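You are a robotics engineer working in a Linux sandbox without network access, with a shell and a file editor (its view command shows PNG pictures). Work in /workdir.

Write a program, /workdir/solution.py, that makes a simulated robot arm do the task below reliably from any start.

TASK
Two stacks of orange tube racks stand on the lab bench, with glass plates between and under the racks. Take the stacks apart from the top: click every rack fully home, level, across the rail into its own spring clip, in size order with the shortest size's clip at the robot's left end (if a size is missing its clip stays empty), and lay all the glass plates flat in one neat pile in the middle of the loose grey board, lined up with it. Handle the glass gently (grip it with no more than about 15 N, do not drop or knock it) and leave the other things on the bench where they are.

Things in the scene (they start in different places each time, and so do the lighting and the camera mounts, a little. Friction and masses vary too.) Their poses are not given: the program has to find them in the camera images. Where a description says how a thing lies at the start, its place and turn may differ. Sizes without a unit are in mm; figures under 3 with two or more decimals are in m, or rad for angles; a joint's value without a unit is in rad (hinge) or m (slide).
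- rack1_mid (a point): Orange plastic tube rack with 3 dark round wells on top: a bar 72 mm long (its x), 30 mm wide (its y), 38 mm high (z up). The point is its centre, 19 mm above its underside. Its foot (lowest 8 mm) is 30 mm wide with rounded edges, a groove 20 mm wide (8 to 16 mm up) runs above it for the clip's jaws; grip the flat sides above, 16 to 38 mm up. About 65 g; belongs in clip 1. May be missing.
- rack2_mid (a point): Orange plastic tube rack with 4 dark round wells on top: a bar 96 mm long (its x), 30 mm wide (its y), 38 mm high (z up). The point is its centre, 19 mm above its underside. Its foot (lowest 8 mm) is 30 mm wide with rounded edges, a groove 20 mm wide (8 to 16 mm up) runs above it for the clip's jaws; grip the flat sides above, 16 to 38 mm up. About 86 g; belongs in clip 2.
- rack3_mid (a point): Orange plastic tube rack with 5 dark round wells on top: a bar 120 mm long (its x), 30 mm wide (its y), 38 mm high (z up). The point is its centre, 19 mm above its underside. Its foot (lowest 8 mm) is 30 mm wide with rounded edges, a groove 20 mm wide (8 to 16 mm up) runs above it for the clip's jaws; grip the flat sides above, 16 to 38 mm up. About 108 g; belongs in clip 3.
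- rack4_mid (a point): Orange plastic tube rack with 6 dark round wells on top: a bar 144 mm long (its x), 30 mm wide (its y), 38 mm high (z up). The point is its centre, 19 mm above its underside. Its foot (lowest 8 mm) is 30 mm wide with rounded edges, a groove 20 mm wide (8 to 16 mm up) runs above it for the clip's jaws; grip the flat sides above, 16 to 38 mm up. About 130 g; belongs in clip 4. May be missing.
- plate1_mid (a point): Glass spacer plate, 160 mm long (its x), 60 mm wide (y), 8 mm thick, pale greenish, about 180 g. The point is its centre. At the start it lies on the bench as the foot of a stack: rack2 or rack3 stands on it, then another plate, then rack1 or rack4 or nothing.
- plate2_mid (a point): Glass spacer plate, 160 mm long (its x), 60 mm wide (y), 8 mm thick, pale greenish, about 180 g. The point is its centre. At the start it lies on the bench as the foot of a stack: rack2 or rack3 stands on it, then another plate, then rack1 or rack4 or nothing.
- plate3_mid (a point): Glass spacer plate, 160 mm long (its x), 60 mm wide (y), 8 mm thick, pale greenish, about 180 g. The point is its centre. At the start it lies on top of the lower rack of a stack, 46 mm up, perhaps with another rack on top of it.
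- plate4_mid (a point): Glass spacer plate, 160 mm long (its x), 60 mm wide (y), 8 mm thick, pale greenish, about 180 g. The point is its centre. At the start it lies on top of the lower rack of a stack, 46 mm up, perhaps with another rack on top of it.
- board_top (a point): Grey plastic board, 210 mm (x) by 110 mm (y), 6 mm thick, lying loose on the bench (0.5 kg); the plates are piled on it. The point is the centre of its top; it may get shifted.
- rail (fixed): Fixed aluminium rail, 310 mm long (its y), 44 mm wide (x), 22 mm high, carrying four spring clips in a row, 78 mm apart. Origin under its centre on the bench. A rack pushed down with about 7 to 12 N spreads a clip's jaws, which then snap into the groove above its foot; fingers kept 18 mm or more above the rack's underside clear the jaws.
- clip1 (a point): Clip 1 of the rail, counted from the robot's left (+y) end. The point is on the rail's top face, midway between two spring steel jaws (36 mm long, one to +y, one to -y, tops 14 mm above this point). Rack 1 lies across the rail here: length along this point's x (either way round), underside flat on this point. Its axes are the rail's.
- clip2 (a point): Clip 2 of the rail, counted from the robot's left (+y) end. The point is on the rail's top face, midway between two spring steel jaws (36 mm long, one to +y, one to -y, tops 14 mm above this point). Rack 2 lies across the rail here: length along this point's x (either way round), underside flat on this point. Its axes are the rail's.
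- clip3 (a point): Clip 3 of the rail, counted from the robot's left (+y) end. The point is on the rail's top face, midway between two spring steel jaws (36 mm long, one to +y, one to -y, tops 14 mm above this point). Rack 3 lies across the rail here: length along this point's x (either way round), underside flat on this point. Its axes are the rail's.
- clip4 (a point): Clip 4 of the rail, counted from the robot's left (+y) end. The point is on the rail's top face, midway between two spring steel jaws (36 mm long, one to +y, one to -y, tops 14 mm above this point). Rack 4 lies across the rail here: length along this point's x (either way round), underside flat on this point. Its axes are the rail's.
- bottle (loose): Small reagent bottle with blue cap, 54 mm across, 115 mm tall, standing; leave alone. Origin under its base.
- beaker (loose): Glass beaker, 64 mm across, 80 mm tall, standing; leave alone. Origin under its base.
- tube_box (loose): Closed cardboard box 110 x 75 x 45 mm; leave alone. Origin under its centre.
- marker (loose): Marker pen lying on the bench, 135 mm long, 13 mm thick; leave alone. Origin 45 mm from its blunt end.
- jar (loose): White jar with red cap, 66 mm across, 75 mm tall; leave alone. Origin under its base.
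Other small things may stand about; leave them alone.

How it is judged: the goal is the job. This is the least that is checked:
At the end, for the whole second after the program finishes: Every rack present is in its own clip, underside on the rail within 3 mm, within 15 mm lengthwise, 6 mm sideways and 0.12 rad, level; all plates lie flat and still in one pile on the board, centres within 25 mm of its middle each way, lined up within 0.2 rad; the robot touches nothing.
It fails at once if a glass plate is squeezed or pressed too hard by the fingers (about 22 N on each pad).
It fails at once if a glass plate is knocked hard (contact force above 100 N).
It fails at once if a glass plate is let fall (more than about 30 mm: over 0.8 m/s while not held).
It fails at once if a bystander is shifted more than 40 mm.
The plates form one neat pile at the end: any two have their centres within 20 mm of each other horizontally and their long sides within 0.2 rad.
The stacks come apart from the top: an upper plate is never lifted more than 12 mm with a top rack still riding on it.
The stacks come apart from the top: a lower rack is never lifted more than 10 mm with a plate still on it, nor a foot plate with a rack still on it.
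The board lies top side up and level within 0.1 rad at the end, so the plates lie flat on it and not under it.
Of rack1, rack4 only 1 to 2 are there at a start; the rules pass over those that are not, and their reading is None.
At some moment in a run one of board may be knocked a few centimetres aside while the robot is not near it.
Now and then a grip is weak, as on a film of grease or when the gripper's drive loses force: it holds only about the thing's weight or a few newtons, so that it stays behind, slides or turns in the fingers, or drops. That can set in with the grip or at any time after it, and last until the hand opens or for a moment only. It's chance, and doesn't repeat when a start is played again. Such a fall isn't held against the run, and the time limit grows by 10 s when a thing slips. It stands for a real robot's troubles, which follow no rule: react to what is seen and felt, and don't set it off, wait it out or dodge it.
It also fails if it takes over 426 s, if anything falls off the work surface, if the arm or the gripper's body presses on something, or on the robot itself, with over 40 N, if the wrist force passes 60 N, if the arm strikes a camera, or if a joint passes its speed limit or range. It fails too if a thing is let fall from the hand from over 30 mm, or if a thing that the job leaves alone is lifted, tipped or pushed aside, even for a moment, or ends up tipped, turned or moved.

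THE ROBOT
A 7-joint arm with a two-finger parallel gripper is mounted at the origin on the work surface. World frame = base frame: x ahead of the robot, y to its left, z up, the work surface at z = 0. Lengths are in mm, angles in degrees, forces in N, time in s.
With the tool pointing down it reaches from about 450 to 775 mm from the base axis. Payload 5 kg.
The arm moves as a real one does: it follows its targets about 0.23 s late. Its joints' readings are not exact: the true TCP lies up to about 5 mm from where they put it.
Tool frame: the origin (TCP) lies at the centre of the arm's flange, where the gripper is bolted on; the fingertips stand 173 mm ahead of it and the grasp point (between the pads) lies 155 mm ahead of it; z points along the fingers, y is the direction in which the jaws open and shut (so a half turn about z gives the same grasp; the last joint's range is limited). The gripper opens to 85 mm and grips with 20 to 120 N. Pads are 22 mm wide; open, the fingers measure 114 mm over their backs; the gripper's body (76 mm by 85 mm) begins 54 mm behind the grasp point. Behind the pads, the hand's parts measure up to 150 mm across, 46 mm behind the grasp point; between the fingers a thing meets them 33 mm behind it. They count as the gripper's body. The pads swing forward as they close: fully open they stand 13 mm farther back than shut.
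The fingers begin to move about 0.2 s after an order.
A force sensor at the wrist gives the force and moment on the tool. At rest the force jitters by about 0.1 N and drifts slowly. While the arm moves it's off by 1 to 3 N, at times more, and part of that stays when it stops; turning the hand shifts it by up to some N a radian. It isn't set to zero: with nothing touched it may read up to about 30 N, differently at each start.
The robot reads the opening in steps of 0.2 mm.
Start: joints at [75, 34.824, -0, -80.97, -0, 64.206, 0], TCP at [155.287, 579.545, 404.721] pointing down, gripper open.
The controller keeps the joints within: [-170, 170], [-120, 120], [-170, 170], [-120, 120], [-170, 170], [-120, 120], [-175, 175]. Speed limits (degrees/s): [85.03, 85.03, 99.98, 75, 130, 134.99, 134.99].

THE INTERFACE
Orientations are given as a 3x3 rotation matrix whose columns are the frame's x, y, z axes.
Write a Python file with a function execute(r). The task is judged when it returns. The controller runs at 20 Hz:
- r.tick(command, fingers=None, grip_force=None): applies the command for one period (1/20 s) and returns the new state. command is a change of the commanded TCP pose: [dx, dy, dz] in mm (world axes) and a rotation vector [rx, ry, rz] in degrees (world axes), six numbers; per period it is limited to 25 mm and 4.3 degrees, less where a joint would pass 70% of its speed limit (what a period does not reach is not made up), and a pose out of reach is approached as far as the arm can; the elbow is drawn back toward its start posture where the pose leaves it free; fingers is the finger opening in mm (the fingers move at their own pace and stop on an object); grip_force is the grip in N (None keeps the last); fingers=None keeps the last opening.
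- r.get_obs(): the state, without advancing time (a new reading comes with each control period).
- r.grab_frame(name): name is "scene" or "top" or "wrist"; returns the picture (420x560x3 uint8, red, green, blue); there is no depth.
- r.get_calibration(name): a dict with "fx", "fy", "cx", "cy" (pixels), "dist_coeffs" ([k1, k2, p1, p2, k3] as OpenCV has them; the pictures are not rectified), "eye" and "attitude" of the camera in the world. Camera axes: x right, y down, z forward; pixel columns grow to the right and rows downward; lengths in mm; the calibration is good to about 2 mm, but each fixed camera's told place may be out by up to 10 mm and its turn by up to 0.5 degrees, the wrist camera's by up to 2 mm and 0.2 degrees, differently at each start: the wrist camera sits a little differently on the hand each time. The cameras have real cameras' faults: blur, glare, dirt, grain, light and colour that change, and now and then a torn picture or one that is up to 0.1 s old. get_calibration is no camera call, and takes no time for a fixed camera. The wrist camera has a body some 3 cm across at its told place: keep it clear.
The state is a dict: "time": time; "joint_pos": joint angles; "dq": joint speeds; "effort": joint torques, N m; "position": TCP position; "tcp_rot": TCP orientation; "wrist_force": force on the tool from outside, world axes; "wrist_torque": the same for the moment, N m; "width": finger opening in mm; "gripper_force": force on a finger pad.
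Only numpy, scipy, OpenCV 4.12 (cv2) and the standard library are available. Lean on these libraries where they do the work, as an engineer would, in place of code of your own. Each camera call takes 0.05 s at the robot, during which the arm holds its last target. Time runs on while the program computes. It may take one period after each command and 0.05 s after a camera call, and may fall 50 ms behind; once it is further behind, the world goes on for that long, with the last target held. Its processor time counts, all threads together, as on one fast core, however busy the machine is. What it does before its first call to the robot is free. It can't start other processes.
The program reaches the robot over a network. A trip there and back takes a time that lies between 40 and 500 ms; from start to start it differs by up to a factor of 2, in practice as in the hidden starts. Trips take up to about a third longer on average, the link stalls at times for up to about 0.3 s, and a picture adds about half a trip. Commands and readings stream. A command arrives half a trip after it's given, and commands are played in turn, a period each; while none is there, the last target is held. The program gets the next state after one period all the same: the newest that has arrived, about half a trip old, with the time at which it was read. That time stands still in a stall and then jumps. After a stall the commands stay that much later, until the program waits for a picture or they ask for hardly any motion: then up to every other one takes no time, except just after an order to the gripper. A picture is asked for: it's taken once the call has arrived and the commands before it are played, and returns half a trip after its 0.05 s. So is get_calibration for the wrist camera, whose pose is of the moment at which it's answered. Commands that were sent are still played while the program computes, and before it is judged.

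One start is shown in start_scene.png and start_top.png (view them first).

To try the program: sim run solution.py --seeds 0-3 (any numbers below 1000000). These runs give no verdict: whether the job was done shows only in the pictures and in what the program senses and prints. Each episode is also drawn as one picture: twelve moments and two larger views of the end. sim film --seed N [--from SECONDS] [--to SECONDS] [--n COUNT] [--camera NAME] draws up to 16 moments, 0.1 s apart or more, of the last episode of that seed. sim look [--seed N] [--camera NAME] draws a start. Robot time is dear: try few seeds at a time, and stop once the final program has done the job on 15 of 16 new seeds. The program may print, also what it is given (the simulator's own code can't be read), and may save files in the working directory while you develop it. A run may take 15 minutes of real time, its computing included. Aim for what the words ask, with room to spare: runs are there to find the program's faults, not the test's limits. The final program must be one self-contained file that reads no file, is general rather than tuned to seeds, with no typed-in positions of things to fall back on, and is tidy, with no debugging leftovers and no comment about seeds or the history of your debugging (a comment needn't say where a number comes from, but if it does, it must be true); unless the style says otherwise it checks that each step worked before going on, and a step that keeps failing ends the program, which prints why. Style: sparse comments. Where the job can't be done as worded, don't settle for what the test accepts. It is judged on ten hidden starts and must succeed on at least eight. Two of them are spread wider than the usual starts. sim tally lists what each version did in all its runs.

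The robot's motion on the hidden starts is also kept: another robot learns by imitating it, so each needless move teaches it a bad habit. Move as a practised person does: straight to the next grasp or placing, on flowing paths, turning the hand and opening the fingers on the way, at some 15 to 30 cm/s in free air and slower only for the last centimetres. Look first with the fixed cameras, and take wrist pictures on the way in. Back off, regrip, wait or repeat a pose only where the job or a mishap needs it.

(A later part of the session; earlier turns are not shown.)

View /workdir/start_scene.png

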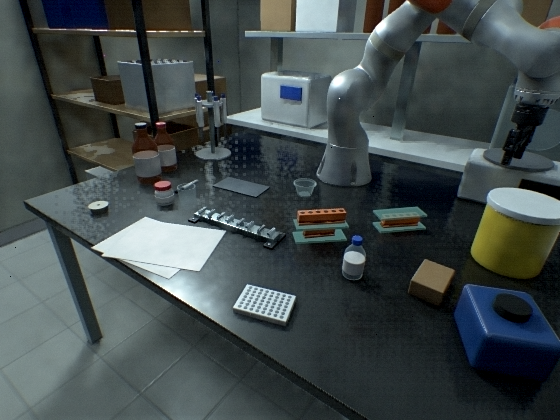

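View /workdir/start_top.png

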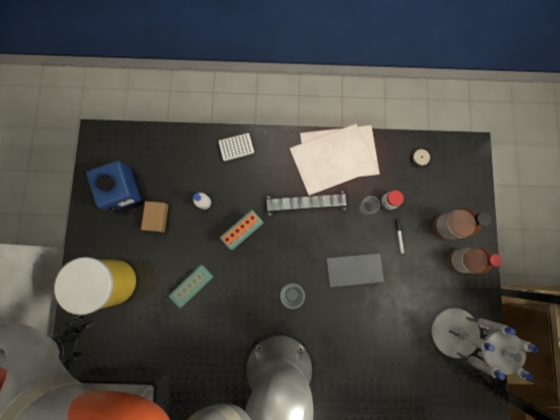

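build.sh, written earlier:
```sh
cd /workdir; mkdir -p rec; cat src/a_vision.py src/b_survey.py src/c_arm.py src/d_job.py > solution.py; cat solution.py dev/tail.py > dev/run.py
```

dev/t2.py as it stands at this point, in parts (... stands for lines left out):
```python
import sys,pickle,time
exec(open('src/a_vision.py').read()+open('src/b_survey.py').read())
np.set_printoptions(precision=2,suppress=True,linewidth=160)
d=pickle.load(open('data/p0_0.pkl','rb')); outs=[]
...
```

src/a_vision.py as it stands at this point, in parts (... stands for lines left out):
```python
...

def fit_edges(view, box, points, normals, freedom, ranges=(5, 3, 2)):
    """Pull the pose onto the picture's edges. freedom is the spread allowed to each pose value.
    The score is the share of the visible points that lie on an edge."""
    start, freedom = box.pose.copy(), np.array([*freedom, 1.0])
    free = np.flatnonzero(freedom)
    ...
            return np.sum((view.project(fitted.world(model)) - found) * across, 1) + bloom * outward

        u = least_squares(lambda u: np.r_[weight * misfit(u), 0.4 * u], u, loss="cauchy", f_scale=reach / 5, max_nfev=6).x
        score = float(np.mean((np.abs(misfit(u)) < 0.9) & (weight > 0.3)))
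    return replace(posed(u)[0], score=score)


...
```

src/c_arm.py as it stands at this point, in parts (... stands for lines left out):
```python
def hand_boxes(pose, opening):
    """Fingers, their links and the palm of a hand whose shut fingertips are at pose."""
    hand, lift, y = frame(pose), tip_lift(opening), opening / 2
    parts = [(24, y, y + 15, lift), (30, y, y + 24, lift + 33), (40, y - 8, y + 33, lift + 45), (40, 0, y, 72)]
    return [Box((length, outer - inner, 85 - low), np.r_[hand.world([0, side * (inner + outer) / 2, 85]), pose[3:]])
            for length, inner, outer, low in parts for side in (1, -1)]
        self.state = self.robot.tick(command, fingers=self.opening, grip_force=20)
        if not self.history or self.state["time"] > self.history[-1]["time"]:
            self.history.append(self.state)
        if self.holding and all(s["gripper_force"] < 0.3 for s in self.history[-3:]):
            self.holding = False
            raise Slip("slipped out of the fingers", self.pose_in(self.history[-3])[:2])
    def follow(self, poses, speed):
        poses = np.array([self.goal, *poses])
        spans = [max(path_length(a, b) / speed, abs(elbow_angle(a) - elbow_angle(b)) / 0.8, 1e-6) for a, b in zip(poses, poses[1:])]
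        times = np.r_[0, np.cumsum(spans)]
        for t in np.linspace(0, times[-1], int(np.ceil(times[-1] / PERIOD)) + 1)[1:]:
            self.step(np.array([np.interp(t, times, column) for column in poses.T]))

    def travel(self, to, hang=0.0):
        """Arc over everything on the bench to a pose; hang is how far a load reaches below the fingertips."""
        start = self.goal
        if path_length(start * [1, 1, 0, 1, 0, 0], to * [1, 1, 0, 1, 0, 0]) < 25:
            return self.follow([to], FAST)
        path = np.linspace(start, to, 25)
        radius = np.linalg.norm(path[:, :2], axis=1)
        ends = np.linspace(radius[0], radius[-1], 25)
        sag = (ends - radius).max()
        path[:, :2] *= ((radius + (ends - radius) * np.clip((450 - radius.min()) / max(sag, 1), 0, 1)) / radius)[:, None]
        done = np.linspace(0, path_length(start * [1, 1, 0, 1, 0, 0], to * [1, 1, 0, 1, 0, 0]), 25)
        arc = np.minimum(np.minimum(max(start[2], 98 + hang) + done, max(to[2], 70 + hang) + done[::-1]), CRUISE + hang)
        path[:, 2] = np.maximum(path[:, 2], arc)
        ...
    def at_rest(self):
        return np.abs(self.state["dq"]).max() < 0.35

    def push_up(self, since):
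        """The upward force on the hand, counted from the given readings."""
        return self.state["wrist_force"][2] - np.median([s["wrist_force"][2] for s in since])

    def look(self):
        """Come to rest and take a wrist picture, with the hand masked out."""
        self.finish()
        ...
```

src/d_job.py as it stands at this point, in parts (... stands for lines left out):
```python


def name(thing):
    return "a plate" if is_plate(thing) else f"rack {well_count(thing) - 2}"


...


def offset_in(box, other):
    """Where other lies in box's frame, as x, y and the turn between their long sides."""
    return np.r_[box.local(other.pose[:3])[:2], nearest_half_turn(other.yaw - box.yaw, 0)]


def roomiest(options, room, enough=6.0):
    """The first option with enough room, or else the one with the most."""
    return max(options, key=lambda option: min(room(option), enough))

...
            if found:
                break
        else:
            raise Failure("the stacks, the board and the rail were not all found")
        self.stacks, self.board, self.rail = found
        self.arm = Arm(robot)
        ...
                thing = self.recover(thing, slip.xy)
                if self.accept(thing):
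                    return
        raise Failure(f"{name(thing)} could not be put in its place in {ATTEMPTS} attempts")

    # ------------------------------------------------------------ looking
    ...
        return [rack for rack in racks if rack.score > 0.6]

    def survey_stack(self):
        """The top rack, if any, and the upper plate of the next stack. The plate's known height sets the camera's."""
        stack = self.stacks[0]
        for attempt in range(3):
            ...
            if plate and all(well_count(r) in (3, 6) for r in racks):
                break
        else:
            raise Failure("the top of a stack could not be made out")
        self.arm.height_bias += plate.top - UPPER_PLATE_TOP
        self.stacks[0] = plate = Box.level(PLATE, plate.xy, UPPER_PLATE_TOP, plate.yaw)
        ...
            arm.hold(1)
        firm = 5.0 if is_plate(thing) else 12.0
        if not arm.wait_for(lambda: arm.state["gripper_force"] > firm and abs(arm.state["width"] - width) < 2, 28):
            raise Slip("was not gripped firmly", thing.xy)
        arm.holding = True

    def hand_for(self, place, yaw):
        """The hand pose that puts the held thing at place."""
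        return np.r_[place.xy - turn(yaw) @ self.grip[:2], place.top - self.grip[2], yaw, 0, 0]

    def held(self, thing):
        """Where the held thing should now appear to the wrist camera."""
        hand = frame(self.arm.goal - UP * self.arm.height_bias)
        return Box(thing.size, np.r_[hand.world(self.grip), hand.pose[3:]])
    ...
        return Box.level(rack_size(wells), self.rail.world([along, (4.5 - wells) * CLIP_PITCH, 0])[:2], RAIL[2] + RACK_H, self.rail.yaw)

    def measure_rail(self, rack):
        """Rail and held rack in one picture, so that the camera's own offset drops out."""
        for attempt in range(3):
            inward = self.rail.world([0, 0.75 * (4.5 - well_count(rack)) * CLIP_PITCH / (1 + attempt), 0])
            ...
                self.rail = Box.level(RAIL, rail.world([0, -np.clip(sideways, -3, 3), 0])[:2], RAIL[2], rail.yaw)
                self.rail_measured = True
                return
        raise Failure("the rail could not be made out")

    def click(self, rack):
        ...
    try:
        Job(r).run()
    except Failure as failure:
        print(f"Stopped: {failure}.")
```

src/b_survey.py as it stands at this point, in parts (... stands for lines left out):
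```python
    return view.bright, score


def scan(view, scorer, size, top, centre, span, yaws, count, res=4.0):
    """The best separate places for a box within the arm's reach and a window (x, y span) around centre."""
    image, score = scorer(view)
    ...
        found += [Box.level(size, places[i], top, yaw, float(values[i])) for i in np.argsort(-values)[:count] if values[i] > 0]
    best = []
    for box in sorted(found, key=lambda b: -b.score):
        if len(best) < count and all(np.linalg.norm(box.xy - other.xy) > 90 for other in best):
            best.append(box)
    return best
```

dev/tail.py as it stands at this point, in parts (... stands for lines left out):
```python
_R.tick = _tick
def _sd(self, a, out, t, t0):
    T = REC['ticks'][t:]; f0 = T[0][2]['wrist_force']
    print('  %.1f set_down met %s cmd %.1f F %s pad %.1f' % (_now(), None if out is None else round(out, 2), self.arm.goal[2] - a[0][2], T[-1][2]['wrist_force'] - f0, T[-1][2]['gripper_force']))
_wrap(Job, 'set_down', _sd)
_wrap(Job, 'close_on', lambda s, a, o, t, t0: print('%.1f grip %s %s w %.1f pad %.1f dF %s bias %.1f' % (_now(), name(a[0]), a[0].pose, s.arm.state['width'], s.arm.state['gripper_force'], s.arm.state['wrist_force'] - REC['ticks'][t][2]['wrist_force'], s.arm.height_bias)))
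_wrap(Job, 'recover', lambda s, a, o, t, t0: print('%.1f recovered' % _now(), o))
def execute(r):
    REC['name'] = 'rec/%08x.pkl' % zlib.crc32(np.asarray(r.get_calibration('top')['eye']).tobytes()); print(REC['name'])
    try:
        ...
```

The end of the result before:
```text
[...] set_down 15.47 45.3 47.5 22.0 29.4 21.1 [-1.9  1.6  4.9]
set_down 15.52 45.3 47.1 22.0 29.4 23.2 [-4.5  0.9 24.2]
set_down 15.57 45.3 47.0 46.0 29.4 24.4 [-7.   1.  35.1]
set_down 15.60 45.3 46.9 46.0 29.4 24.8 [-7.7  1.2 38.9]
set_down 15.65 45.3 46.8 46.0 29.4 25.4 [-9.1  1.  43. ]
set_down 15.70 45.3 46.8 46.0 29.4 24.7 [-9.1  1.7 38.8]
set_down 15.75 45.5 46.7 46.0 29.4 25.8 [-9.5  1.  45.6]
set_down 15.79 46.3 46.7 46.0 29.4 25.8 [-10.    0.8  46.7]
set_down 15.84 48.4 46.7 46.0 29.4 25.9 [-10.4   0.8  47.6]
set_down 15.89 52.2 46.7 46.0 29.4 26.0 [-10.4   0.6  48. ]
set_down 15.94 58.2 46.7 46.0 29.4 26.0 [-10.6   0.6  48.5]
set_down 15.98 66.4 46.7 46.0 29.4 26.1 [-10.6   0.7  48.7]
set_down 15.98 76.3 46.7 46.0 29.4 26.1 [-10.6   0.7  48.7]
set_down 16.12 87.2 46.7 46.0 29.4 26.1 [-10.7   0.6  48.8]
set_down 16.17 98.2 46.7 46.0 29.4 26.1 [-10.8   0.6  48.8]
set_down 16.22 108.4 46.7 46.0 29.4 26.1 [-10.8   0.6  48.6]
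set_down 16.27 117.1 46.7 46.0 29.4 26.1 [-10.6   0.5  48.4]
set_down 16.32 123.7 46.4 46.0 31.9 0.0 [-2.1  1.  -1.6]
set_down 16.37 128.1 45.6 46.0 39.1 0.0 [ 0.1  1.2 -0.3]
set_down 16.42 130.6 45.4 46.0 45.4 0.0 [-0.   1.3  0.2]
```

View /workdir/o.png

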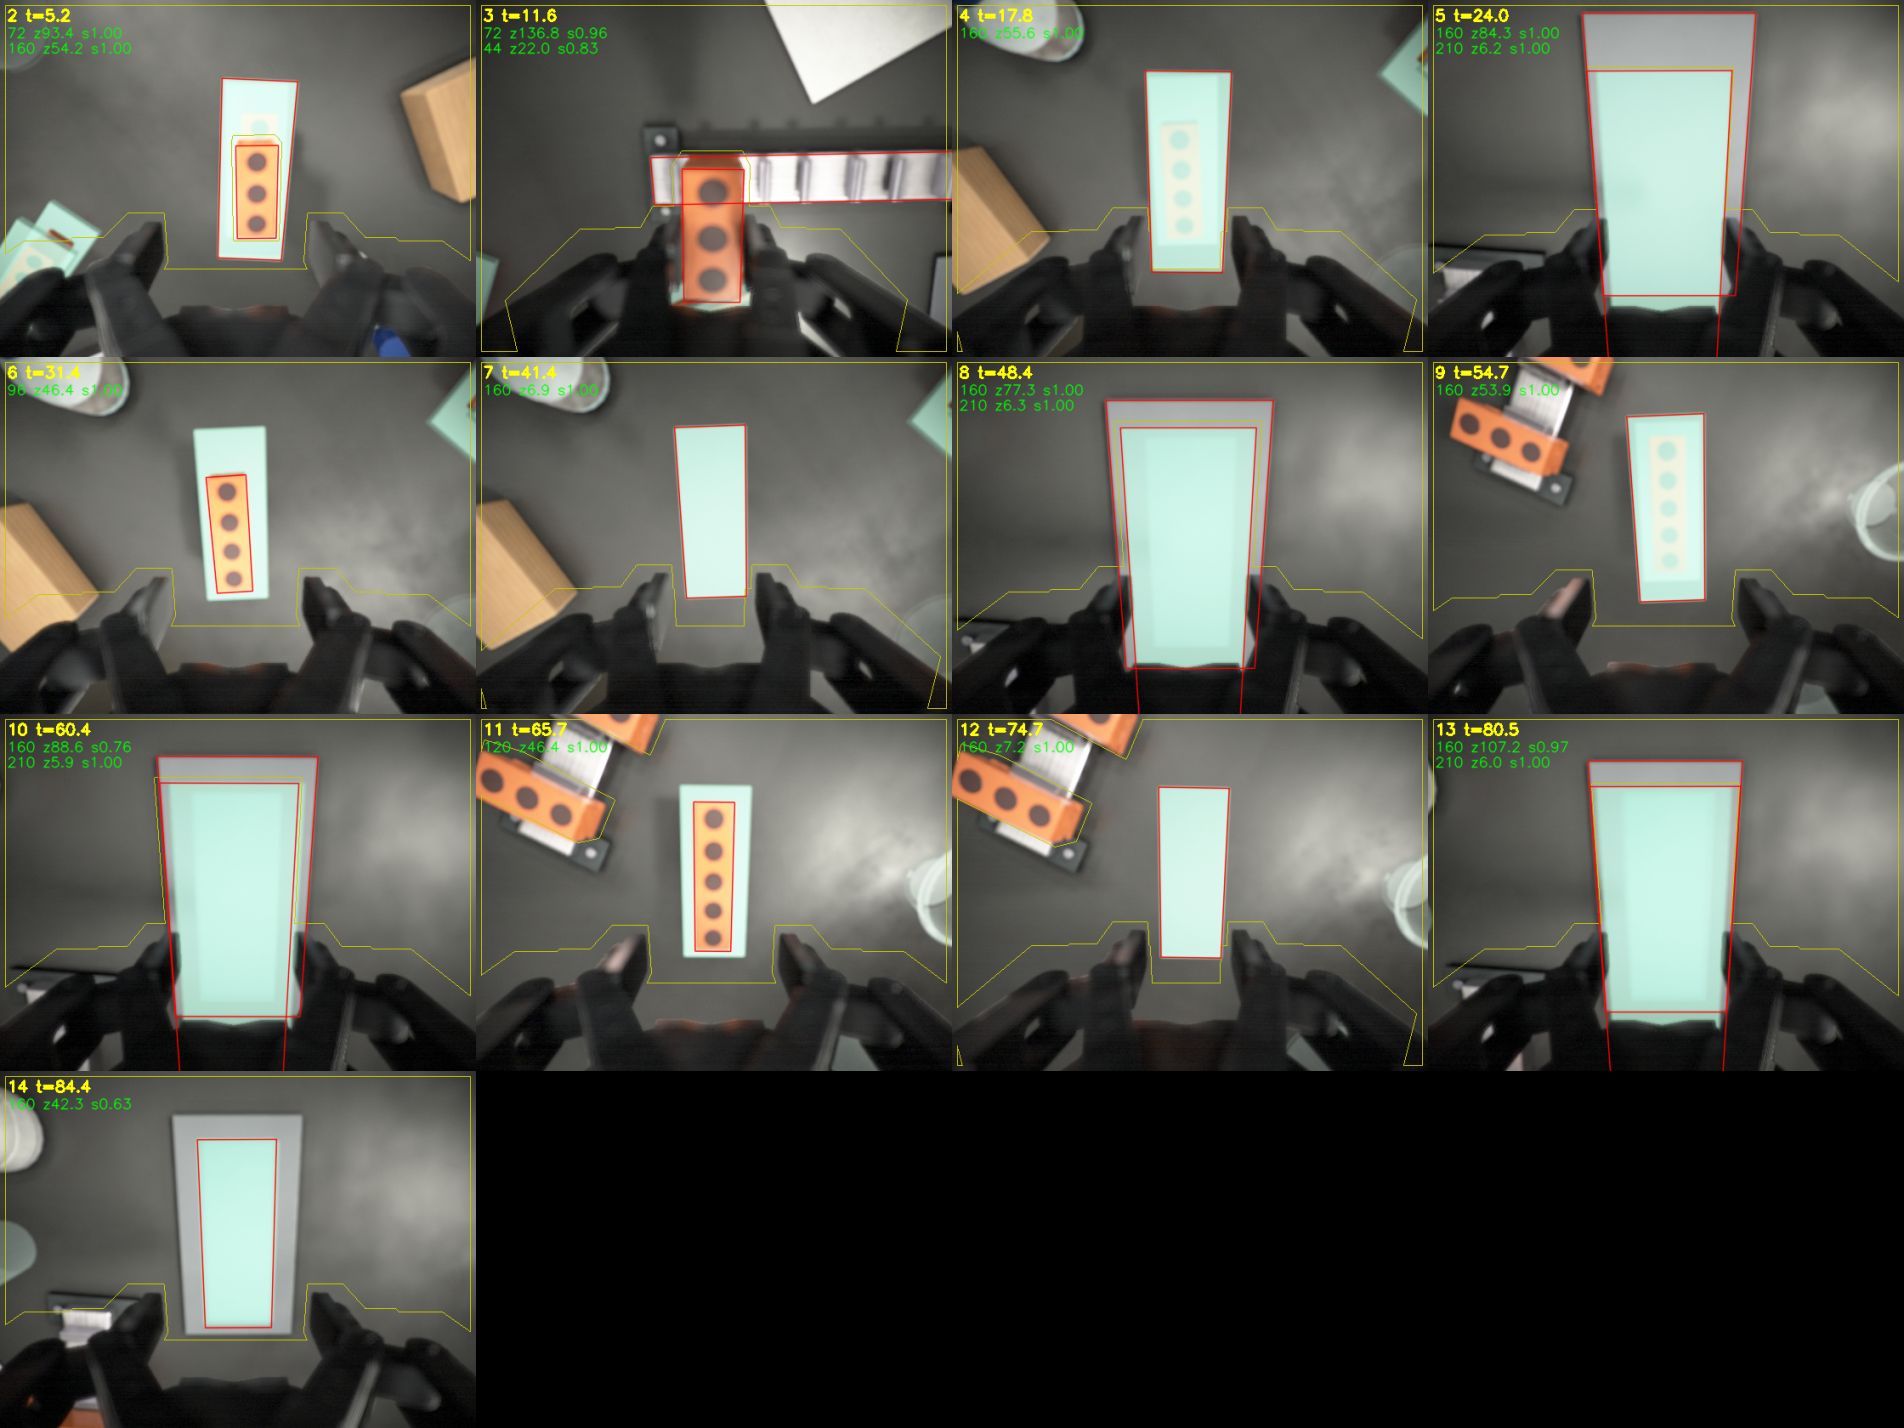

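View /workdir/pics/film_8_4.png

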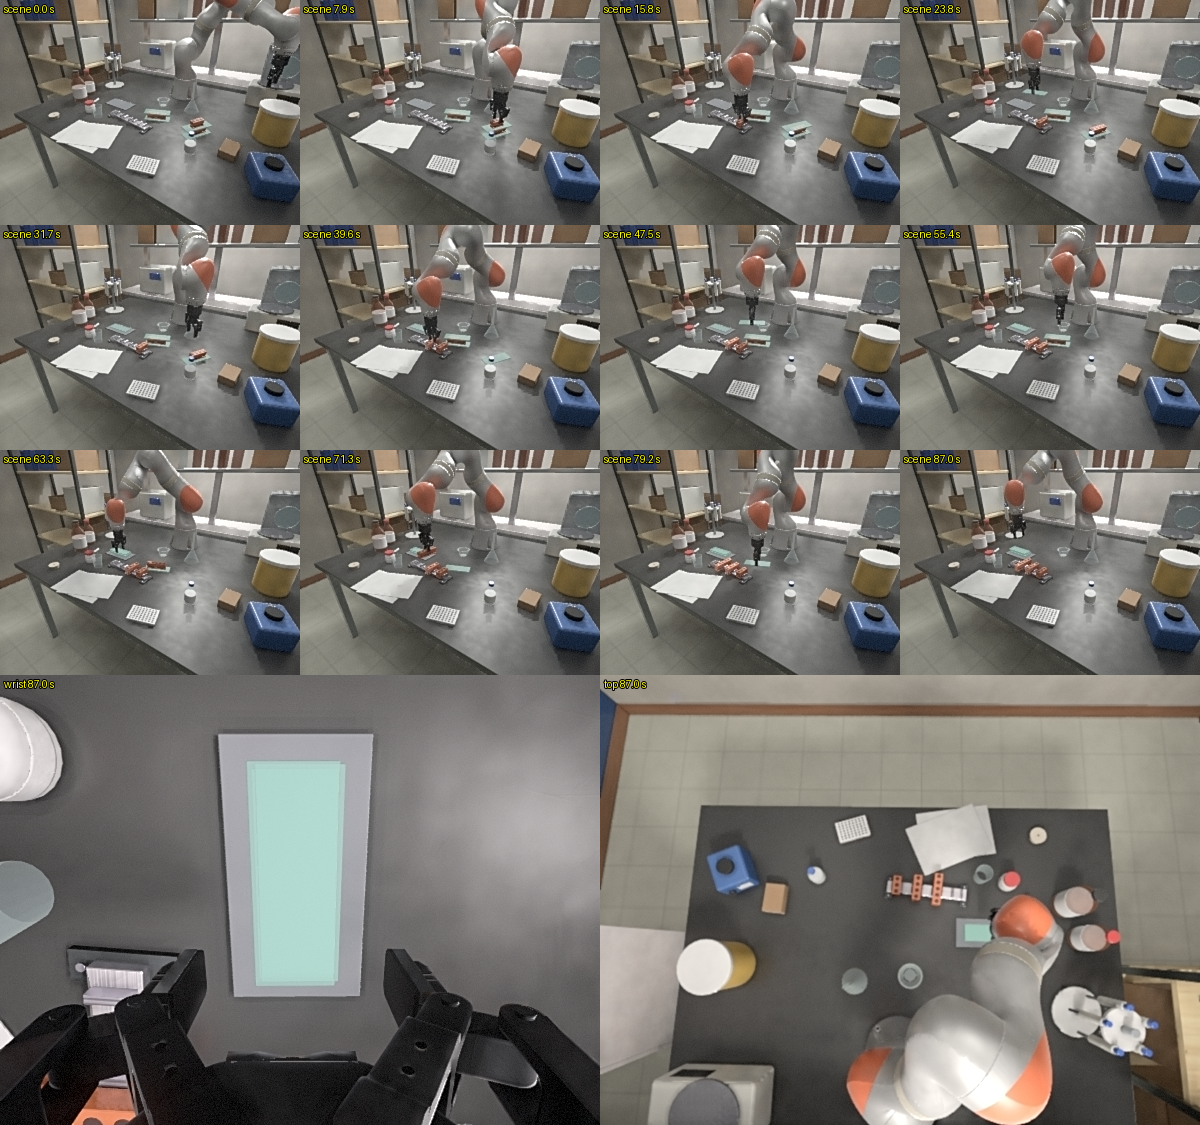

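```bash
cd /workdir; python - <<'E'
import re
def sub(f,a,b):
    s=open(f).read(); assert a in s,a; open(f,'w').write(s.replace(a,b))
A='src/a_vision.py'; C='src/c_arm.py'
sub(A,'''    The score is the share of the visible points that lie on an edge."""''','''    The score is the share of the visible points that lie on an edge, in the worse of the two directions."""''')
sub(A,'''        score = float(np.mean((np.abs(misfit(u)) < 0.9) & (weight > 0.3)))
''','''        on_edge, at_end = (np.abs(misfit(u)) < 1.0) & (weight > 0.25), np.abs(normals[seen, 0]) > 0.7
        score = min(on_edge[group].sum() / max(group.sum(), 5) for group in (at_end, ~at_end))
''')
sub(C,"[(24, y, y + 15, lift), (30, y, y + 24, lift + 33), (40, y - 8, y + 33, lift + 45), (40, 0, y, 72)]","[(24, y, y + 15, lift), (28, y, y + 24, lift + 33), (30, y - 8, y + 33, lift + 45), (22, 0, y, 72)]")
sub(C,'s["gripper_force"] < 0.3','s["gripper_force"] < 0.05')
sub(C,'''    def push_up(self, since):
        """The upward force on the hand, counted from the given readings."""
        return self.state["wrist_force"][2] - np.median([s["wrist_force"][2] for s in since])

''','')
E
cat > src/d_job.py <<'E'


# ---------------------------------------------------------------- the job

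PLATE_BITE, RACK_BITE = 5.0, 13.0           # how far the fingertips reach below a thing's top
PLATE_SQUEEZE, RACK_SQUEEZE = 0.62, 0.9     # the pads give about 17 N per mm of squeeze
SPARE_OPENING = 16.0
UPPER_PLATE_TOP = 2 * PLATE[2] + RACK_H
ATTEMPTS = 5


def is_plate(thing):
    return thing.size == PLATE


def name(thing):
    return "a plate" if is_plate(thing) else f"rack {well_count(thing) - 2}"


def moved(box, by):
    return replace(box, pose=box.pose + np.r_[by, np.zeros(6 - len(by))])


def at_height(box, top):
    return Box.level(box.size, box.xy, top, box.yaw)


def tilt(box):
    return np.hypot(*box.pose[4:])


def offset_in(box, other):
    """Where other lies in box's frame, as x, y and the turn between their long sides."""
    return np.r_[box.local(other.pose[:3])[:2], nearest_half_turn(other.yaw - box.yaw, 0)]


def lies_at(place, thing, within):
    return np.all(np.abs(offset_in(place, thing)) < within) and abs(thing.top - place.top) < 4.5 and tilt(thing) < 0.07


def roomiest(options, room, enough):
    """The first option with enough room, or else the one with the most."""
    return max(options, key=lambda option: min(room(option), enough))


def see_plate(view, guess, reach, swing, freedom=(5, 5, 5, 0.1, 0, 0), ranges=(5, 3, 2)):
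    plate = fit_slab(view, find_outline(view, guess, reach, swing), freedom, ranges=ranges)
    glassy = view.mean_on(view.green, plate) > 0.1 or view.mean_on(view.bright, plate) > np.log(235)
    return plate if plate.score > 0.5 and glassy else None


def see_racks(view, centre, top, reach, pitch=0.0):
    racks = [fit_rack(view, rack, (5, 5, 10, 0.1, pitch, 0), ranges=(5, 4, 3, 2)) for rack in find_racks(view, centre, top, reach)]
    return [rack for rack in racks if rack.score > 0.55]


def see_loose_plates(view, centre, reach):
    """Plates at any height and slant."""
    plates = []
    for blob in scan(view, glass_score, PLATE, 25, centre, (2 * reach, 2 * reach), half_turn(12), 3, apart=35):
        ray = (blob.pose[:3] - view.eye) / (blob.top - view.eye[2])
        guesses = [find_outline(view, Box.level(PLATE, (view.eye + ray * (top - view.eye[2]))[:2], top, blob.yaw), 20, 0.2, 2.5) for top in (8, 23, 38, 54, 70)]
        for guess in sorted(guesses, key=lambda g: -g.score)[:2]:
            plate = see_plate(view, guess, 4, 0, (8, 8, 10, 0.15, 0.2, 0.2), (12, 8, 5, 3, 2))
            if plate:
                plates.append(plate)
    return plates


class Job:
    def __init__(self, robot):
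        for _ in range(3):
            found = survey(*(View(robot.grab_frame(camera), robot.get_calibration(camera)) for camera in ("top", "scene")))
            if found:
                break
        else:
            raise Failure("the stacks, the board and the rail were not all found")
        self.stacks, self.board, self.rail = found
        self.arm = Arm(robot)
        self.rail_measured = False
        self.seated, self.pile = {}, []
        self.grip = np.zeros(3)

    def run(self):
        # A stack close to the rail goes first, before racks in the clips hem it in.
        def room(stack):
            foot = at_height(stack, PLATE[2])
            return min(clearance([foot, *hand_boxes(foot.pose - 10 * UP, 72)], self.all_seats()), 25)

        self.stacks.sort(key=lambda stack: (room(stack), np.linalg.norm(stack.xy - self.arm.goal[:2])))
        while self.stacks:
            self.take_apart()
        self.check_pile()

    def take_apart(self):
        rack, plate = self.survey_stack()
        if rack:
            self.stow(rack)
            plate = self.locate(plate)
        self.stacks[0] = at_height(plate, PLATE[2] + RACK_H)
        self.stow(plate)
        rack = self.locate(Box.level(rack_size(5 if 4 in self.seated else 4), plate.xy, PLATE[2] + RACK_H, plate.yaw), (4, 5))
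        self.stacks[0] = at_height(plate, PLATE[2])
        self.stow(rack)
        plate = self.locate(Box.level(PLATE, (plate.xy + rack.xy) / 2, PLATE[2], plate.yaw), swing=0.7)
        self.stacks.pop(0)
        self.stow(plate)

    def stow(self, thing):
        for _ in range(ATTEMPTS):
            try:
                self.pick(thing)
                return self.lay(thing) if is_plate(thing) else self.click(thing)
            except Slip as slip:
                print(f"{name(thing).capitalize()} {slip}; looking for it.")
                thing = self.recover(thing, slip.xy)
                if self.accept(thing):
                    return
        raise Failure(f"{name(thing)} could not be put in its place in {ATTEMPTS} attempts")

    def seat(self, wells, along=0.0):
        return Box.level(rack_size(wells), self.rail.world([along, (4.5 - wells) * CLIP_PITCH, 0])[:2], RAIL[2] + RACK_H, self.rail.yaw)

    def all_seats(self):
        return [self.seat(wells) for wells in range(3, 7)]

    def pile_place(self):
        top = BOARD[2] + PLATE[2] * (len(self.pile) + 1)
        if self.pile:
            return at_height(self.pile[-1], top)
        places = [Box.level(PLATE, self.board.world([0, y, 0])[:2], top, self.board.yaw) for y in (0, 4, -4, 8, -8, 12, -12)]
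        return roomiest(places, lambda p: clearance([p, *hand_boxes(p.pose - 2 * UP, 68)[:2]], self.all_seats()), 4.0)

    # ------------------------------------------------------------ looking

    def hand_yaw(self, thing, onward):
        """Of the ways round to grasp a thing, the one with the least turning there and on to the yaw onward(yaw)."""
        def cost(yaw):
            return abs(yaw - self.arm.goal[3]) + 1.2 * abs(onward(yaw) - yaw) + 20 * max(wrist_twist(thing.xy, yaw) - 2.3, 0)
        return min(nearest_half_turn(thing.yaw, 0) + np.pi * np.array([-1, 0, 1]), key=cost)

    def look(self):
        view = self.arm.look()
        for rack in self.seated.values():
            view.hide(rack.corners(2))
        return view

    def look_at(self, thing, height=0.0, for_rail=False):
        to_board = is_plate(thing) and not for_rail
        yaw = self.hand_yaw(thing, lambda y: nearest_half_turn(self.board.yaw, y) if to_board else self.rail.yaw)
        pose = np.r_[thing.xy - 12 * turn(yaw)[:, 0], max(height, 122, thing.top + 70), yaw, 0, 0]
        self.arm.travel(within_reach(pose), opening=thing.size[1] + SPARE_OPENING)
        return self.look()

    def survey_stack(self):
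        """The top rack, if any, and the upper plate of the next stack. The plate's known height sets the camera's."""
        stack = self.stacks[0]
        for attempt in range(3):
            view = self.look_at(stack, 150 + 25 * attempt, for_rail=True)
            racks = [r for r in see_racks(view, stack.xy, UPPER_PLATE_TOP + RACK_H, 75) if r.top > UPPER_PLATE_TOP + 20]
            for rack in racks:
                view.hide(rack.corners(2))
            plate = see_plate(view, stack, 32, 0.45)
            if plate and abs(plate.top - stack.top) < 9 and all(well_count(r) in (3, 6) for r in racks):
                break
        else:
            raise Failure("the top of a stack could not be made out")
        self.arm.height_bias += plate.top - UPPER_PLATE_TOP
        self.stacks[0] = plate = at_height(plate, UPPER_PLATE_TOP)
        if not self.seated and not self.pile:
            # The top camera misplaces all things by much the same amount.
            self.rail, self.board, self.stacks[1] = (moved(b, plate.xy - stack.xy) for b in (self.rail, self.board, self.stacks[1]))
        return (at_height(racks[0], UPPER_PLATE_TOP + RACK_H) if racks else None), plate

    def locate(self, guess, wells=(), swing=0.15):
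        """The next thing down in a stack: a plate, or a rack with one of the given numbers of wells."""
        view = self.look_at(guess)
        if is_plate(guess):
            thing = see_plate(view, guess, 35, swing)
        else:
            thing = next((r for r in see_racks(view, guess.xy, guess.top, 70) if well_count(r) in wells), None)
        if thing and abs(thing.top - guess.top) < 4.5:
            return at_height(thing, guess.top)
        return self.recover(guess, guess.xy, wells)

    def sight(self, view, thing, xy, reach, wells):
        """The loose thing of this kind nearest to xy in a picture."""
        if is_plate(thing):
            def known(plate):
                waiting = any(lies_at(stack, plate, (25, 25, 0.5)) for stack in self.stacks[1:])
                loaded = plate.top < 14 and view.mean_on(view.orange, plate) > 0.15
                return waiting or loaded or any(lies_at(below, plate, (8, 8, 0.1)) for below in self.pile)
            found = [plate for plate in see_loose_plates(view, xy, reach) if not known(plate)]
        else:
            found = [rack for rack in see_racks(view, xy, 55, reach, 0.3) if well_count(rack) in (wells or [well_count(thing)])]
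        return max(found, key=lambda f: f.score - np.linalg.norm(f.xy - xy) / 500, default=None)

    def recover(self, thing, xy, wells=()):
        """Find a thing that has dropped, stayed behind or shifted, wherever it lies near xy."""
        for centre, height, twist in ((xy, 160, 0), (xy, 240, 0.8), (thing.xy, 240, -0.8)):
            yaw = self.arm.goal[3] + twist * (wrist_twist(centre, self.arm.goal[3] + twist) < 2.6)
            self.arm.travel(within_reach(np.r_[centre - 20 * turn(yaw)[:, 0], height, yaw, 0, 0]), opening=80)
            found = self.sight(self.look(), thing, centre, 0.8 * height, wells)
            if found and (height > 160 or np.any(np.abs(offset_in(frame(self.arm.goal), found)) > (45, 30, 0.6))):
                found = self.sight(self.look_at(found), thing, found.xy, 40, wells)
            if found:
                return found if tilt(found) > 0.045 else at_height(found, self.resting_height(found))
        raise Failure(f"{name(thing)} was not found again" + ("" if is_plate(thing) else " standing upright"))

    def resting_height(self, thing):
        supports = [0, BOARD[2], PLATE[2], RAIL[2], PLATE[2] + RACK_H, UPPER_PLATE_TOP, *(plate.top for plate in self.pile)]
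        top = min((support + thing.size[2] for support in supports), key=lambda top: abs(top - thing.top))
        return top if abs(top - thing.top) < 3 or thing.top < thing.size[2] else thing.top

    def accept(self, thing):
        """Count a thing as done if it was found lying in its place."""
        if is_plate(thing) and lies_at(self.pile_place(), thing, (6, 6, 0.06)):
            self.pile.append(thing)
        elif not is_plate(thing) and lies_at(self.seat(well_count(thing)), thing, (13, 6, 0.06)) and not tilt(thing):
            self.seated[well_count(thing)] = thing
        else:
            return False
        return True

    def measure_rail(self, rack):
        """Rail and held rack in one picture, so that the camera's own offset drops out."""
        for attempt in range(3):
            inward = self.rail.world([0, 0.75 * (4.5 - well_count(rack)) * CLIP_PITCH / (1 + attempt), 0])
            self.arm.travel(within_reach(np.r_[inward[:2], 125 + 30 * attempt, self.rail.yaw, 0, 0]), RACK_H - RACK_BITE)
            view, expected = self.look(), self.held(rack)
            in_hand = fit_rack(view, expected, (5, 3, 4, 0.02, 0.05, 0), ranges=(12, 6, 3))
            view.hide(expected.corners(3))
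            rail = find_outline(view, self.rail, 30, 0.07)
            rail = fit_edges(view, rail, *rim_points(rail, view.eye, False), (5, 5, 1, 0.05, 0, 0))
            if rail.score > 0.5:
                sideways = offset_in(expected, in_hand)[1] if in_hand.score > 0.6 else 0.0
                self.rail = Box.level(RAIL, rail.world([0, -np.clip(sideways, -3, 3), 0])[:2], RAIL[2], rail.yaw)
                self.rail_measured = True
                return
        raise Failure("the rail could not be made out")

    def see_board(self, plate, reach, swing):
        view = self.look()
        view.hide(self.held(plate).corners(2))
        for below in self.pile[-1:]:
            pile = replace(below, size=PLATE[:2] + (below.top - BOARD[2],))
        board = fit_slab(view, find_outline(view, self.board, reach, swing), (5, 5, 1, 0.05, 0, 0))
        return view, at_height(board, BOARD[2]) if board.score > 0.5 else None

    def measure_board(self, plate):
        """Check the board past the edges of the held plate; if it has moved, look at it and the pile from one side."""
        _, board = self.see_board(plate, 18, 0.08)
        if board and (not self.pile or lies_at(self.board, board, (6, 6, 0.03))):
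            self.board = board
            return
        print("The board is not where it was; looking for it.")
        hand = frame(self.arm.goal)
        sides = sorted((hand.world([-30, y, 0])[:2] for y in (130, -130)), key=lambda xy: abs(np.linalg.norm(xy) - 580))
        for xy in sides:
            self.arm.travel(within_reach(np.r_[xy, 160, hand.yaw, 0, 0]))
            view, board = self.see_board(plate, 75, 0.45)
            if board and self.pile:
                x, y, twist = offset_in(self.board, self.pile[-1])
                top = see_plate(view, Box.level(PLATE, board.world([x, y, 0])[:2], self.pile[-1].top, board.yaw + twist), 55, 0.45, (5, 5, 1, 0.1, 0, 0))
                print("pile", top, board, offset_in(self.board, board), top and offset_in(board, top))
                if not top:
                    continue
                self.pile = [at_height(top, below.top) for below in self.pile]
            if board:
                self.board = board
                return
        raise Failure("the board was not found again")

    def check_pile(self):
        view = self.look_at(self.pile[-1], 135)
        board = fit_slab(view, find_outline(view, self.board, 50, 0.3), (5, 5, 1, 0.05, 0, 0))
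        top = see_plate(view, self.pile[-1], 50, 0.3)
        print("final", top, board, top and offset_in(board, top))
        if not top or not np.all(np.abs(offset_in(board, top)) < (20, 20, 0.15)):
            raise Failure("the pile is not seen to lie in the middle of the board")

    # ------------------------------------------------------------ handling

    def pick(self, thing):
        arm = self.arm
        width, bite = thing.size[1], PLATE_BITE if is_plate(thing) else RACK_BITE
        yaw = nearest_half_turn(thing.yaw, arm.goal[3])
        if wrist_twist(thing.xy, yaw) > 2.9:
            yaw = nearest_half_turn(yaw, np.arctan2(thing.xy[1], thing.xy[0]))
        thing = replace(thing, pose=np.r_[thing.pose[:3], yaw, np.cos(yaw - thing.yaw) * thing.pose[4:]])
        jaws = at_height(self.rail, RAIL[2] + 14)
        around = [box for box in (jaws, *self.seated.values(), *self.pile[-1:], *self.stacks) if box.top > thing.top - bite]

        def grasp(along):
            return np.r_[thing.world([along, 0, -bite - tip_lift(width)]), thing.pose[3:]]

        options = [(along, width + spare) for along in (0, 8, -8, 16, -16, 24, -24) for spare in (SPARE_OPENING, 10)]
        along, arm.opening = roomiest(options, lambda o: clearance(hand_boxes(grasp(o[0]), o[1]), around), 6.0)
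        pose, axis = grasp(along), np.r_[thing.rot[:, 2], 0, 0, 0]
        pose = pose + axis * max(0, 2.0 - min(part.corners()[:, 2].min() for part in hand_boxes(pose, width)))
        self.grip = frame(pose).local(thing.pose[:3])
        arm.follow([pose + axis * max(bite + 16, 0.45 * (arm.goal[2] - pose[2])), pose + axis * (bite + 14)], 0.8 * FAST)
        arm.follow([pose], SLOW)
        arm.finish()
        self.close_on(thing)

        # A plate that lies under the end of a seated rack is drawn out before it is lifted.
        away = self.rail.rot[:2, 0] * np.sign(self.rail.local(thing.pose[:3])[0])
        slide = roomiest(np.arange(0, 45, 4.0), lambda d: clearance([moved(thing, away * d)], self.seated.values()), 3.0)
        if slide and thing.top < RAIL[2]:
            arm.follow([pose + 4 * UP, pose + 4 * UP + np.r_[away * slide, 0, 0, 0, 0]], SLOW)
        arm.follow([arm.goal + 6 * UP], SLOW)

    def close_on(self, thing):
        """Grip by opening, not by the drive's force limit, whose lowest setting is too hard for the glass."""
        arm, width = self.arm, thing.size[1]
        for spare in (4, 2, 1, 0, -PLATE_SQUEEZE if is_plate(thing) else -RACK_SQUEEZE):
            arm.opening = width + spare
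            arm.hold(1)
        if not arm.wait_for(lambda: arm.state["gripper_force"] > 5 and arm.state["width"] < width + 0.5, 28):
            self.let_go(width + 10)
            raise Slip("was not gripped firmly", thing.xy)
        arm.holding = True

    def hand_for(self, place, yaw):
        """The hand pose that puts the held thing at place."""
        return np.r_[place.xy - turn(yaw) @ self.grip[:2], place.top - self.grip[2], yaw, 0, 0]

    def held(self, thing):
        """Where the held thing should now appear to the wrist camera."""
        hand = frame(self.arm.goal - UP * self.arm.height_bias)
        return Box(thing.size, np.r_[hand.world(self.grip), hand.pose[3:]])

    def set_down(self, pose, depths, borne):
        """Come down on pose, then by further small depths until borne(heights, forces) holds for the way down.
        The arm is stiff and its readings come late, so each depth is waited for and none is overrun."""
        arm, first = self.arm, len(self.arm.history) - 1

        def felt():
            states = arm.history[first:]
            heights = np.array([s["position"][2] - TIP_REACH - pose[2] for s in states])
            forces = np.array([s["wrist_force"][2] for s in states])
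            return heights, forces - np.median(forces[:max(np.sum(heights > 16), 1)])

        for depth in depths:
            arm.follow([pose - UP * depth], 40.0)
            arm.finish()
            arm.wait_for(lambda: borne(*felt()) or arm.at_rest() and felt()[0][-1] < 0.8 - depth)
            if borne(*felt()):
                break
        return felt()

    def let_go(self, opening):
        self.arm.holding, self.arm.opening = False, opening
        self.arm.hold(4)
        self.arm.follow([self.arm.goal + 22 * UP], 0.7 * FAST)

    def click(self, rack):
        arm, wells = self.arm, well_count(rack)
        if not self.rail_measured:
            self.measure_rail(rack)
        seat = roomiest([self.seat(wells, along) for along in (0, 3, -3, 6, -6, 9, -9, 12, -12)], lambda s: clearance([s], self.stacks), 4.0)
        if clearance([seat], self.stacks) < 0:
            raise Failure(f"a stack stands in the way of the clip for {name(rack)}")

        def borne(heights, forces):
            # The jaws first resist, then draw the rack in; without that click only a firm stop counts.
            resisted, drawn = forces[(heights > 6) & (heights < 15)], forces[(heights > 1) & (heights <= 6)]
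            clicked = len(resisted) and len(drawn) and resisted.max() - drawn.min() > 4
            return heights[-1] < 3 and forces[-1] > (5 if clicked else 17) or forces[-1] > 24

        pose = self.hand_for(seat, self.rail.yaw)
        arm.travel(pose + 50 * UP, RACK_H - RACK_BITE)
        arm.follow([pose + 22 * UP], 0.6 * FAST)
        heights, forces = self.set_down(pose, (0, 0.8, 1.6, 2.4, 3.2), borne)
        self.let_go(RACK_W + SPARE_OPENING)
        if not borne(heights, forces) or np.any(forces[heights > 3] > 20):
            self.rail_measured = False
            raise Slip("was not felt to click home", seat.xy)
        self.seated[wells] = seat

    def lay(self, plate):
        arm, place = self.arm, self.pile_place()
        yaw = min(nearest_half_turn(place.yaw, arm.goal[3]) + np.pi * np.array([-1, 0, 1]),
                  key=lambda y: abs(y - arm.goal[3]) + 20 * max(wrist_twist(place.xy, y) - 2.5, 0))
        arm.travel(within_reach(self.hand_for(at_height(place, 72), yaw)))
        self.measure_board(plate)
        place = self.pile_place()
        pose = self.hand_for(place, nearest_half_turn(place.yaw, yaw))
        arm.travel(pose + 32 * UP)
        arm.follow([pose + 12 * UP], 0.6 * FAST)
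        _, forces = self.set_down(pose, (-0.1, 0.6, 1.3, 2.0), lambda heights, forces: heights[-1] < 4 and forces[-1] > 3)
        self.let_go(PLATE[1] + 9)
        if forces[-1] <= 3:
            raise Slip("was not felt to touch down", place.xy)
        self.pile.append(place)


def execute(r):
    try:
        Job(r).run()
    except Failure as failure:
        print(f"Stopped: {failure}.")
E
python - <<'E'
def sub(f,a,b):
    s=open(f).read(); assert a in s,a; open(f,'w').write(s.replace(a,b))
B='/workdir/src/b_survey.py'; C='/workdir/src/c_arm.py'; D='/workdir/src/d_job.py'; T='/workdir/dev/tail.py'
sub(B,"yaws, count, res=4.0)","yaws, count, apart=90.0, res=4.0)"); sub(B,"other.xy) > 90 for","other.xy) > apart for")
sub(C,'''    def travel(self, to, hang=0.0):
        """Arc over everything on the bench to a pose; hang is how far a load reaches below the fingertips."""
        start = self.goal
        if path_length(start * [1, 1, 0, 1, 0, 0], to * [1, 1, 0, 1, 0, 0]) < 25:
            return self.follow([to], FAST)
''','''    def travel(self, to, hang=0.0, opening=None):
        """Arc over everything on the bench to a pose; hang is how far a load reaches below the fingertips."""
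        start = self.goal
        distance = path_length(start * [1, 1, 0, 1, 0, 0], to * [1, 1, 0, 1, 0, 0])
        if opening is not None:
            self.follow([start + UP * max(65 - start[2], 0)], FAST)
            start, self.opening = self.goal, opening
        if distance < 30:
            return self.follow([to], FAST)
''')
sub(C,"done = np.linspace(0, path_length(start * [1, 1, 0, 1, 0, 0], to * [1, 1, 0, 1, 0, 0]), 25)","done = np.linspace(0, distance, 25)")
sub(C,"        times = np.r_[0, np.cumsum(spans)]\n        for t in np.linspace(0, times[-1], int(np.ceil(times[-1] / PERIOD)) + 1)[1:]:","        times = np.r_[0, np.cumsum(spans)]\n        for t in np.linspace(0, times[-1], int(np.ceil(times[-1] / PERIOD - 1e-3)) + 1)[1:]:")
sub(D,'''        for below in self.pile[-1:]:
            pile = replace(below, size=PLATE[:2] + (below.top - BOARD[2],))
''','')
sub(T,"""    print('  %.1f set_down met %s cmd %.1f F %s pad %.1f' % (_now(), None if out is None else round(out, 2), self.arm.goal[2] - a[0][2], T[-1][2]['wrist_force'] - f0, T[-1][2]['gripper_force']))""",
"""    h, f = out; m = (h > 5) & (h < 16); d = (h > 1) & (h <= 6)
    print('  %.1f set_down h %.2f cmd %.1f F %.1f pad %.1f jaws %.1f %.1f side %.1f' % (_now(), h[-1], self.arm.goal[2] - a[0][2], f[-1], T[-1][2]['gripper_force'], f[m].max(initial=-9), f[d].min(initial=9), max(abs(x[2]['wrist_force'][1]-f0[1]) for x in T)))""")
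sub(T,"def execute(r):","""TOUCH = True
_ta = Job.take_apart
_spots = []
def _t(self):
    _spots.append(self.stacks[0]); _ta(self)
Job.take_apart = _t
_cp = Job.check_pile
def _c(self):
    _cp(self)
    if not TOUCH: return
    a = self.arm; s = max(_spots, key=lambda s: np.linalg.norm(s.xy)); yaw = nearest_half_turn(s.yaw, np.arctan2(s.xy[1], s.xy[0]))
    a.travel(np.r_[s.xy, 30, yaw, 0, 0], opening=85); a.follow([np.r_[s.xy, -8, yaw, 0, 0]], 70); a.finish(); a.hold(18); f0 = a.state['wrist_force'][2]
    for i in range(90):
        a.opening = 85 - i * .4; a.hold(1)
        if a.state['wrist_force'][2] - f0 > 2: break
    print('TOUCH r %.0f level %.1f bias %.1f' % (np.linalg.norm(s.xy), -8 + tip_lift(a.state['width']), a.height_bias)); a.opening = 85; a.follow([a.goal + 20 * UP], 100); a.finish()
    a.travel(np.r_[self.board.xy, 135, nearest_half_turn(self.board.yaw, yaw), 0, 0]); a.finish()
Job.check_pile = _c
def execute(r):""")
E
sh dev/build.sh; time sim run dev/run.py --seeds 8-11
```

```text
seed 8: ran (11.37 s, 0.76 s of it while the program computed)
  peaks (forces smoothed over 0.04 s; joint_speed as a share of its limit): {'wrist_N': 1.75, 'joint_speed': 0.4}
  printed:
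    rec/f9d6c5a6.pkl
    Stopped: the top of a stack could not be made out.
seed 9: ran (49.17 s, 1.07 s of it while the program computed)
  peaks (forces smoothed over 0.04 s; joint_speed as a share of its limit): {'wrist_N': 36.66, 'joint_speed': 0.58}
  printed:
    rec/a47b58aa.pkl
    6.9 grip rack 1 [328.73 321.02  92.     0.73   0.     0.  ] w 29.8 pad 10.5 dF [-1.26 -2.   11.37] bias 0.6
      12.8 set_down h 0.82 cmd 0.0 F 14.7 pad 20.7 jaws 7.1 -3.1 side 2.7
    18.0 grip a plate [327.86 331.58  54.     0.63   0.     0.  ] w 59.7 pad 10.6 dF [-0.84 -1.58  9.97] bias 0.6
      23.3 set_down h 0.31 cmd 0.1 F 3.9 pad 11.1 jaws -0.2 -1.0 side 0.7
    29.0 grip rack 2 [329.51 330.79  46.     0.64  -0.    -0.  ] w 29.6 pad 16.0 dF [-2.72 -2.77 19.27] bias 0.6
      32.9 set_down h 1.05 cmd 0.0 F 15.1 pad 20.6 jaws 7.2 -2.8 side 4.4
    38.7 grip a plate [326.86 330.37   8.     0.68   0.     0.  ] w 59.7 pad 10.4 dF [-1.28 -1.33 10.4 ] bias 0.6
    The board is not where it was; looking for it.
    pile None Box(size=(210.0, 110.0, 6.0), pose=array([ 424.39, -116.89,    6.  ,    1.32,    0.  ,    0.  ]), score=0.0) [-21.69  12.78  -0.  ] None
    pile None Box(size=(210.0, 110.0, 6.0), pose=array([ 425.23, -115.56,    6.  ,    1.32,    0.  ,    0.  ]), score=0.0) [-20.19  12.3   -0.  ] None
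    Stopped: the board was not found again.
seed 10: ran (92.82 s, 1.47 s of it while the program computed)
  peaks (forces smoothed over 0.04 s; joint_speed as a share of its limit): {'wrist_N': 29.95, 'joint_speed': 0.56}
  printed:
    rec/03825791.pkl
    8.7 grip rack 4 [437.06   4.61  92.     1.96   0.     0.  ] w 29.4 pad 19.0 dF [-1.8  -0.55 10.65] bias 2.2
      15.2 set_down h 1.56 cmd 0.0 F 8.2 pad 20.0 jaws 6.0 -3.0 side 0.9
    20.5 grip a plate [439.33   8.    54.    -1.22  -0.    -0.  ] w 59.7 pad 10.7 dF [-1.77 -0.47 10.93] bias 2.2
      25.8 set_down h 0.29 cmd 0.1 F 5.2 pad 11.3 jaws -0.4 -0.5 side 0.7
    29.8 recovered Box(size=(96.0, 30.0, 38.0), pose=array([437.08,   6.94,  46.  ,   1.9 ,   0.  ,   0.  ]), score=0.0)
    32.8 grip rack 2 [437.08   6.94  46.    -1.24  -0.    -0.  ] w 29.6 pad 18.7 dF [-3.65 -0.72 17.17] bias 2.2
      36.4 set_down h 1.27 cmd 0.0 F 11.9 pad 20.4 jaws 7.1 -2.4 side 1.3
    42.5 grip a plate [439.49   9.47   8.    -1.22  -0.    -0.  ] w 59.8 pad 5.2 dF [-2.16 -0.21  9.3 ] bias 2.2
      47.3 set_down h 0.40 cmd 0.1 F 9.6 pad 11.5 jaws -0.2 -0.7 side 0.9
    53.7 grip a plate [ 454.71 -301.92   54.     -1.26   -0.     -0.  ] w 59.7 pad 10.9 dF [-2.1   0.67  6.87] bias 1.1
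    The board is not where it was; looking for it.
    pile Box(size=(160.0, 60.0, 8.0), pose=array([394.21, 258.56,  21.81,   1.48,   0.  ,   0.  ]), score=np.float64(0.5217391304347826)) Box(size=(210.0, 110.0, 6.0), pose=array([393.81, 280.24,   6.  ,   1.48,   0.  ,   0.  ]), score=0.0) [14.8  -9.42  0.  ] [-21.57  -2.28  -0.01]
      62.8 set_down h -0.11 cmd -1.3 F 8.0 pad 11.8 jaws -0.6 -0.9 side 1.5
    67.6 recovered Box(size=(120.0, 30.0, 38.0), pose=array([ 453.7 , -301.31,   46.  ,    1.9 ,    0.  ,    0.  ]), score=0.0)
    70.7 grip rack 3 [ 453.7  -301.31   46.     -1.24   -0.     -0.  ] w 29.8 pad 10.9 dF [-3.06  0.91 15.04] bias 1.1
      74.3 set_down h 0.84 cmd 0.0 F 9.1 pad 20.1 jaws 6.9 -2.5 side 0.7
    79.7 grip a plate [ 453.34 -297.47    8.     -1.29   -0.     -0.  ] w 59.7 pad 9.9 dF [-2.56  1.71 10.52] bias 1.1
    The board is not where it was; looking for it.
    pile Box(size=(160.0, 60.0, 8.0), pose=array([400.99, 258.77,  35.66,   1.48,   0.  ,   0.  ]), score=np.float64(1.0)) Box(size=(210.0, 110.0, 6.0), pose=array([393.51, 280.12,   6.  ,   1.48,   0.  ,   0.  ]), score=0.0) [-0.15  0.29  0.  ] [-20.62  -9.3   -0.01]
      89.0 set_down h -0.00 cmd -1.3 F 8.7 pad 11.8 jaws -0.7 -0.9 side 1.3
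    final None Box(size=(210.0, 110.0, 6.0), pose=array([392.06, 282.56,   8.44,   1.48,   0.  ,   0.  ]), score=np.float64(1.0)) None
    Stopped: the pile is not seen to lie in the middle of the board.
seed 11: ran (9.07 s, 0.76 s of it while the program computed)
  peaks (forces smoothed over 0.04 s; joint_speed as a share of its limit): {'wrist_N': 1.64, 'joint_speed': 0.39}
  printed:
    rec/faef153b.pkl
    Stopped: the top of a stack could not be made out.
seed 8 drawn, picture: /workdir/pics/film_12_8.png
seed 9 drawn, picture: /workdir/pics/film_12_9.png
seed 10 drawn, picture: /workdir/pics/film_12_10.png
seed 11 drawn, picture: /workdir/pics/film_12_11.png
4 run

real	1m26.993s
user	0m0.019s
sys	0m0.007s
```

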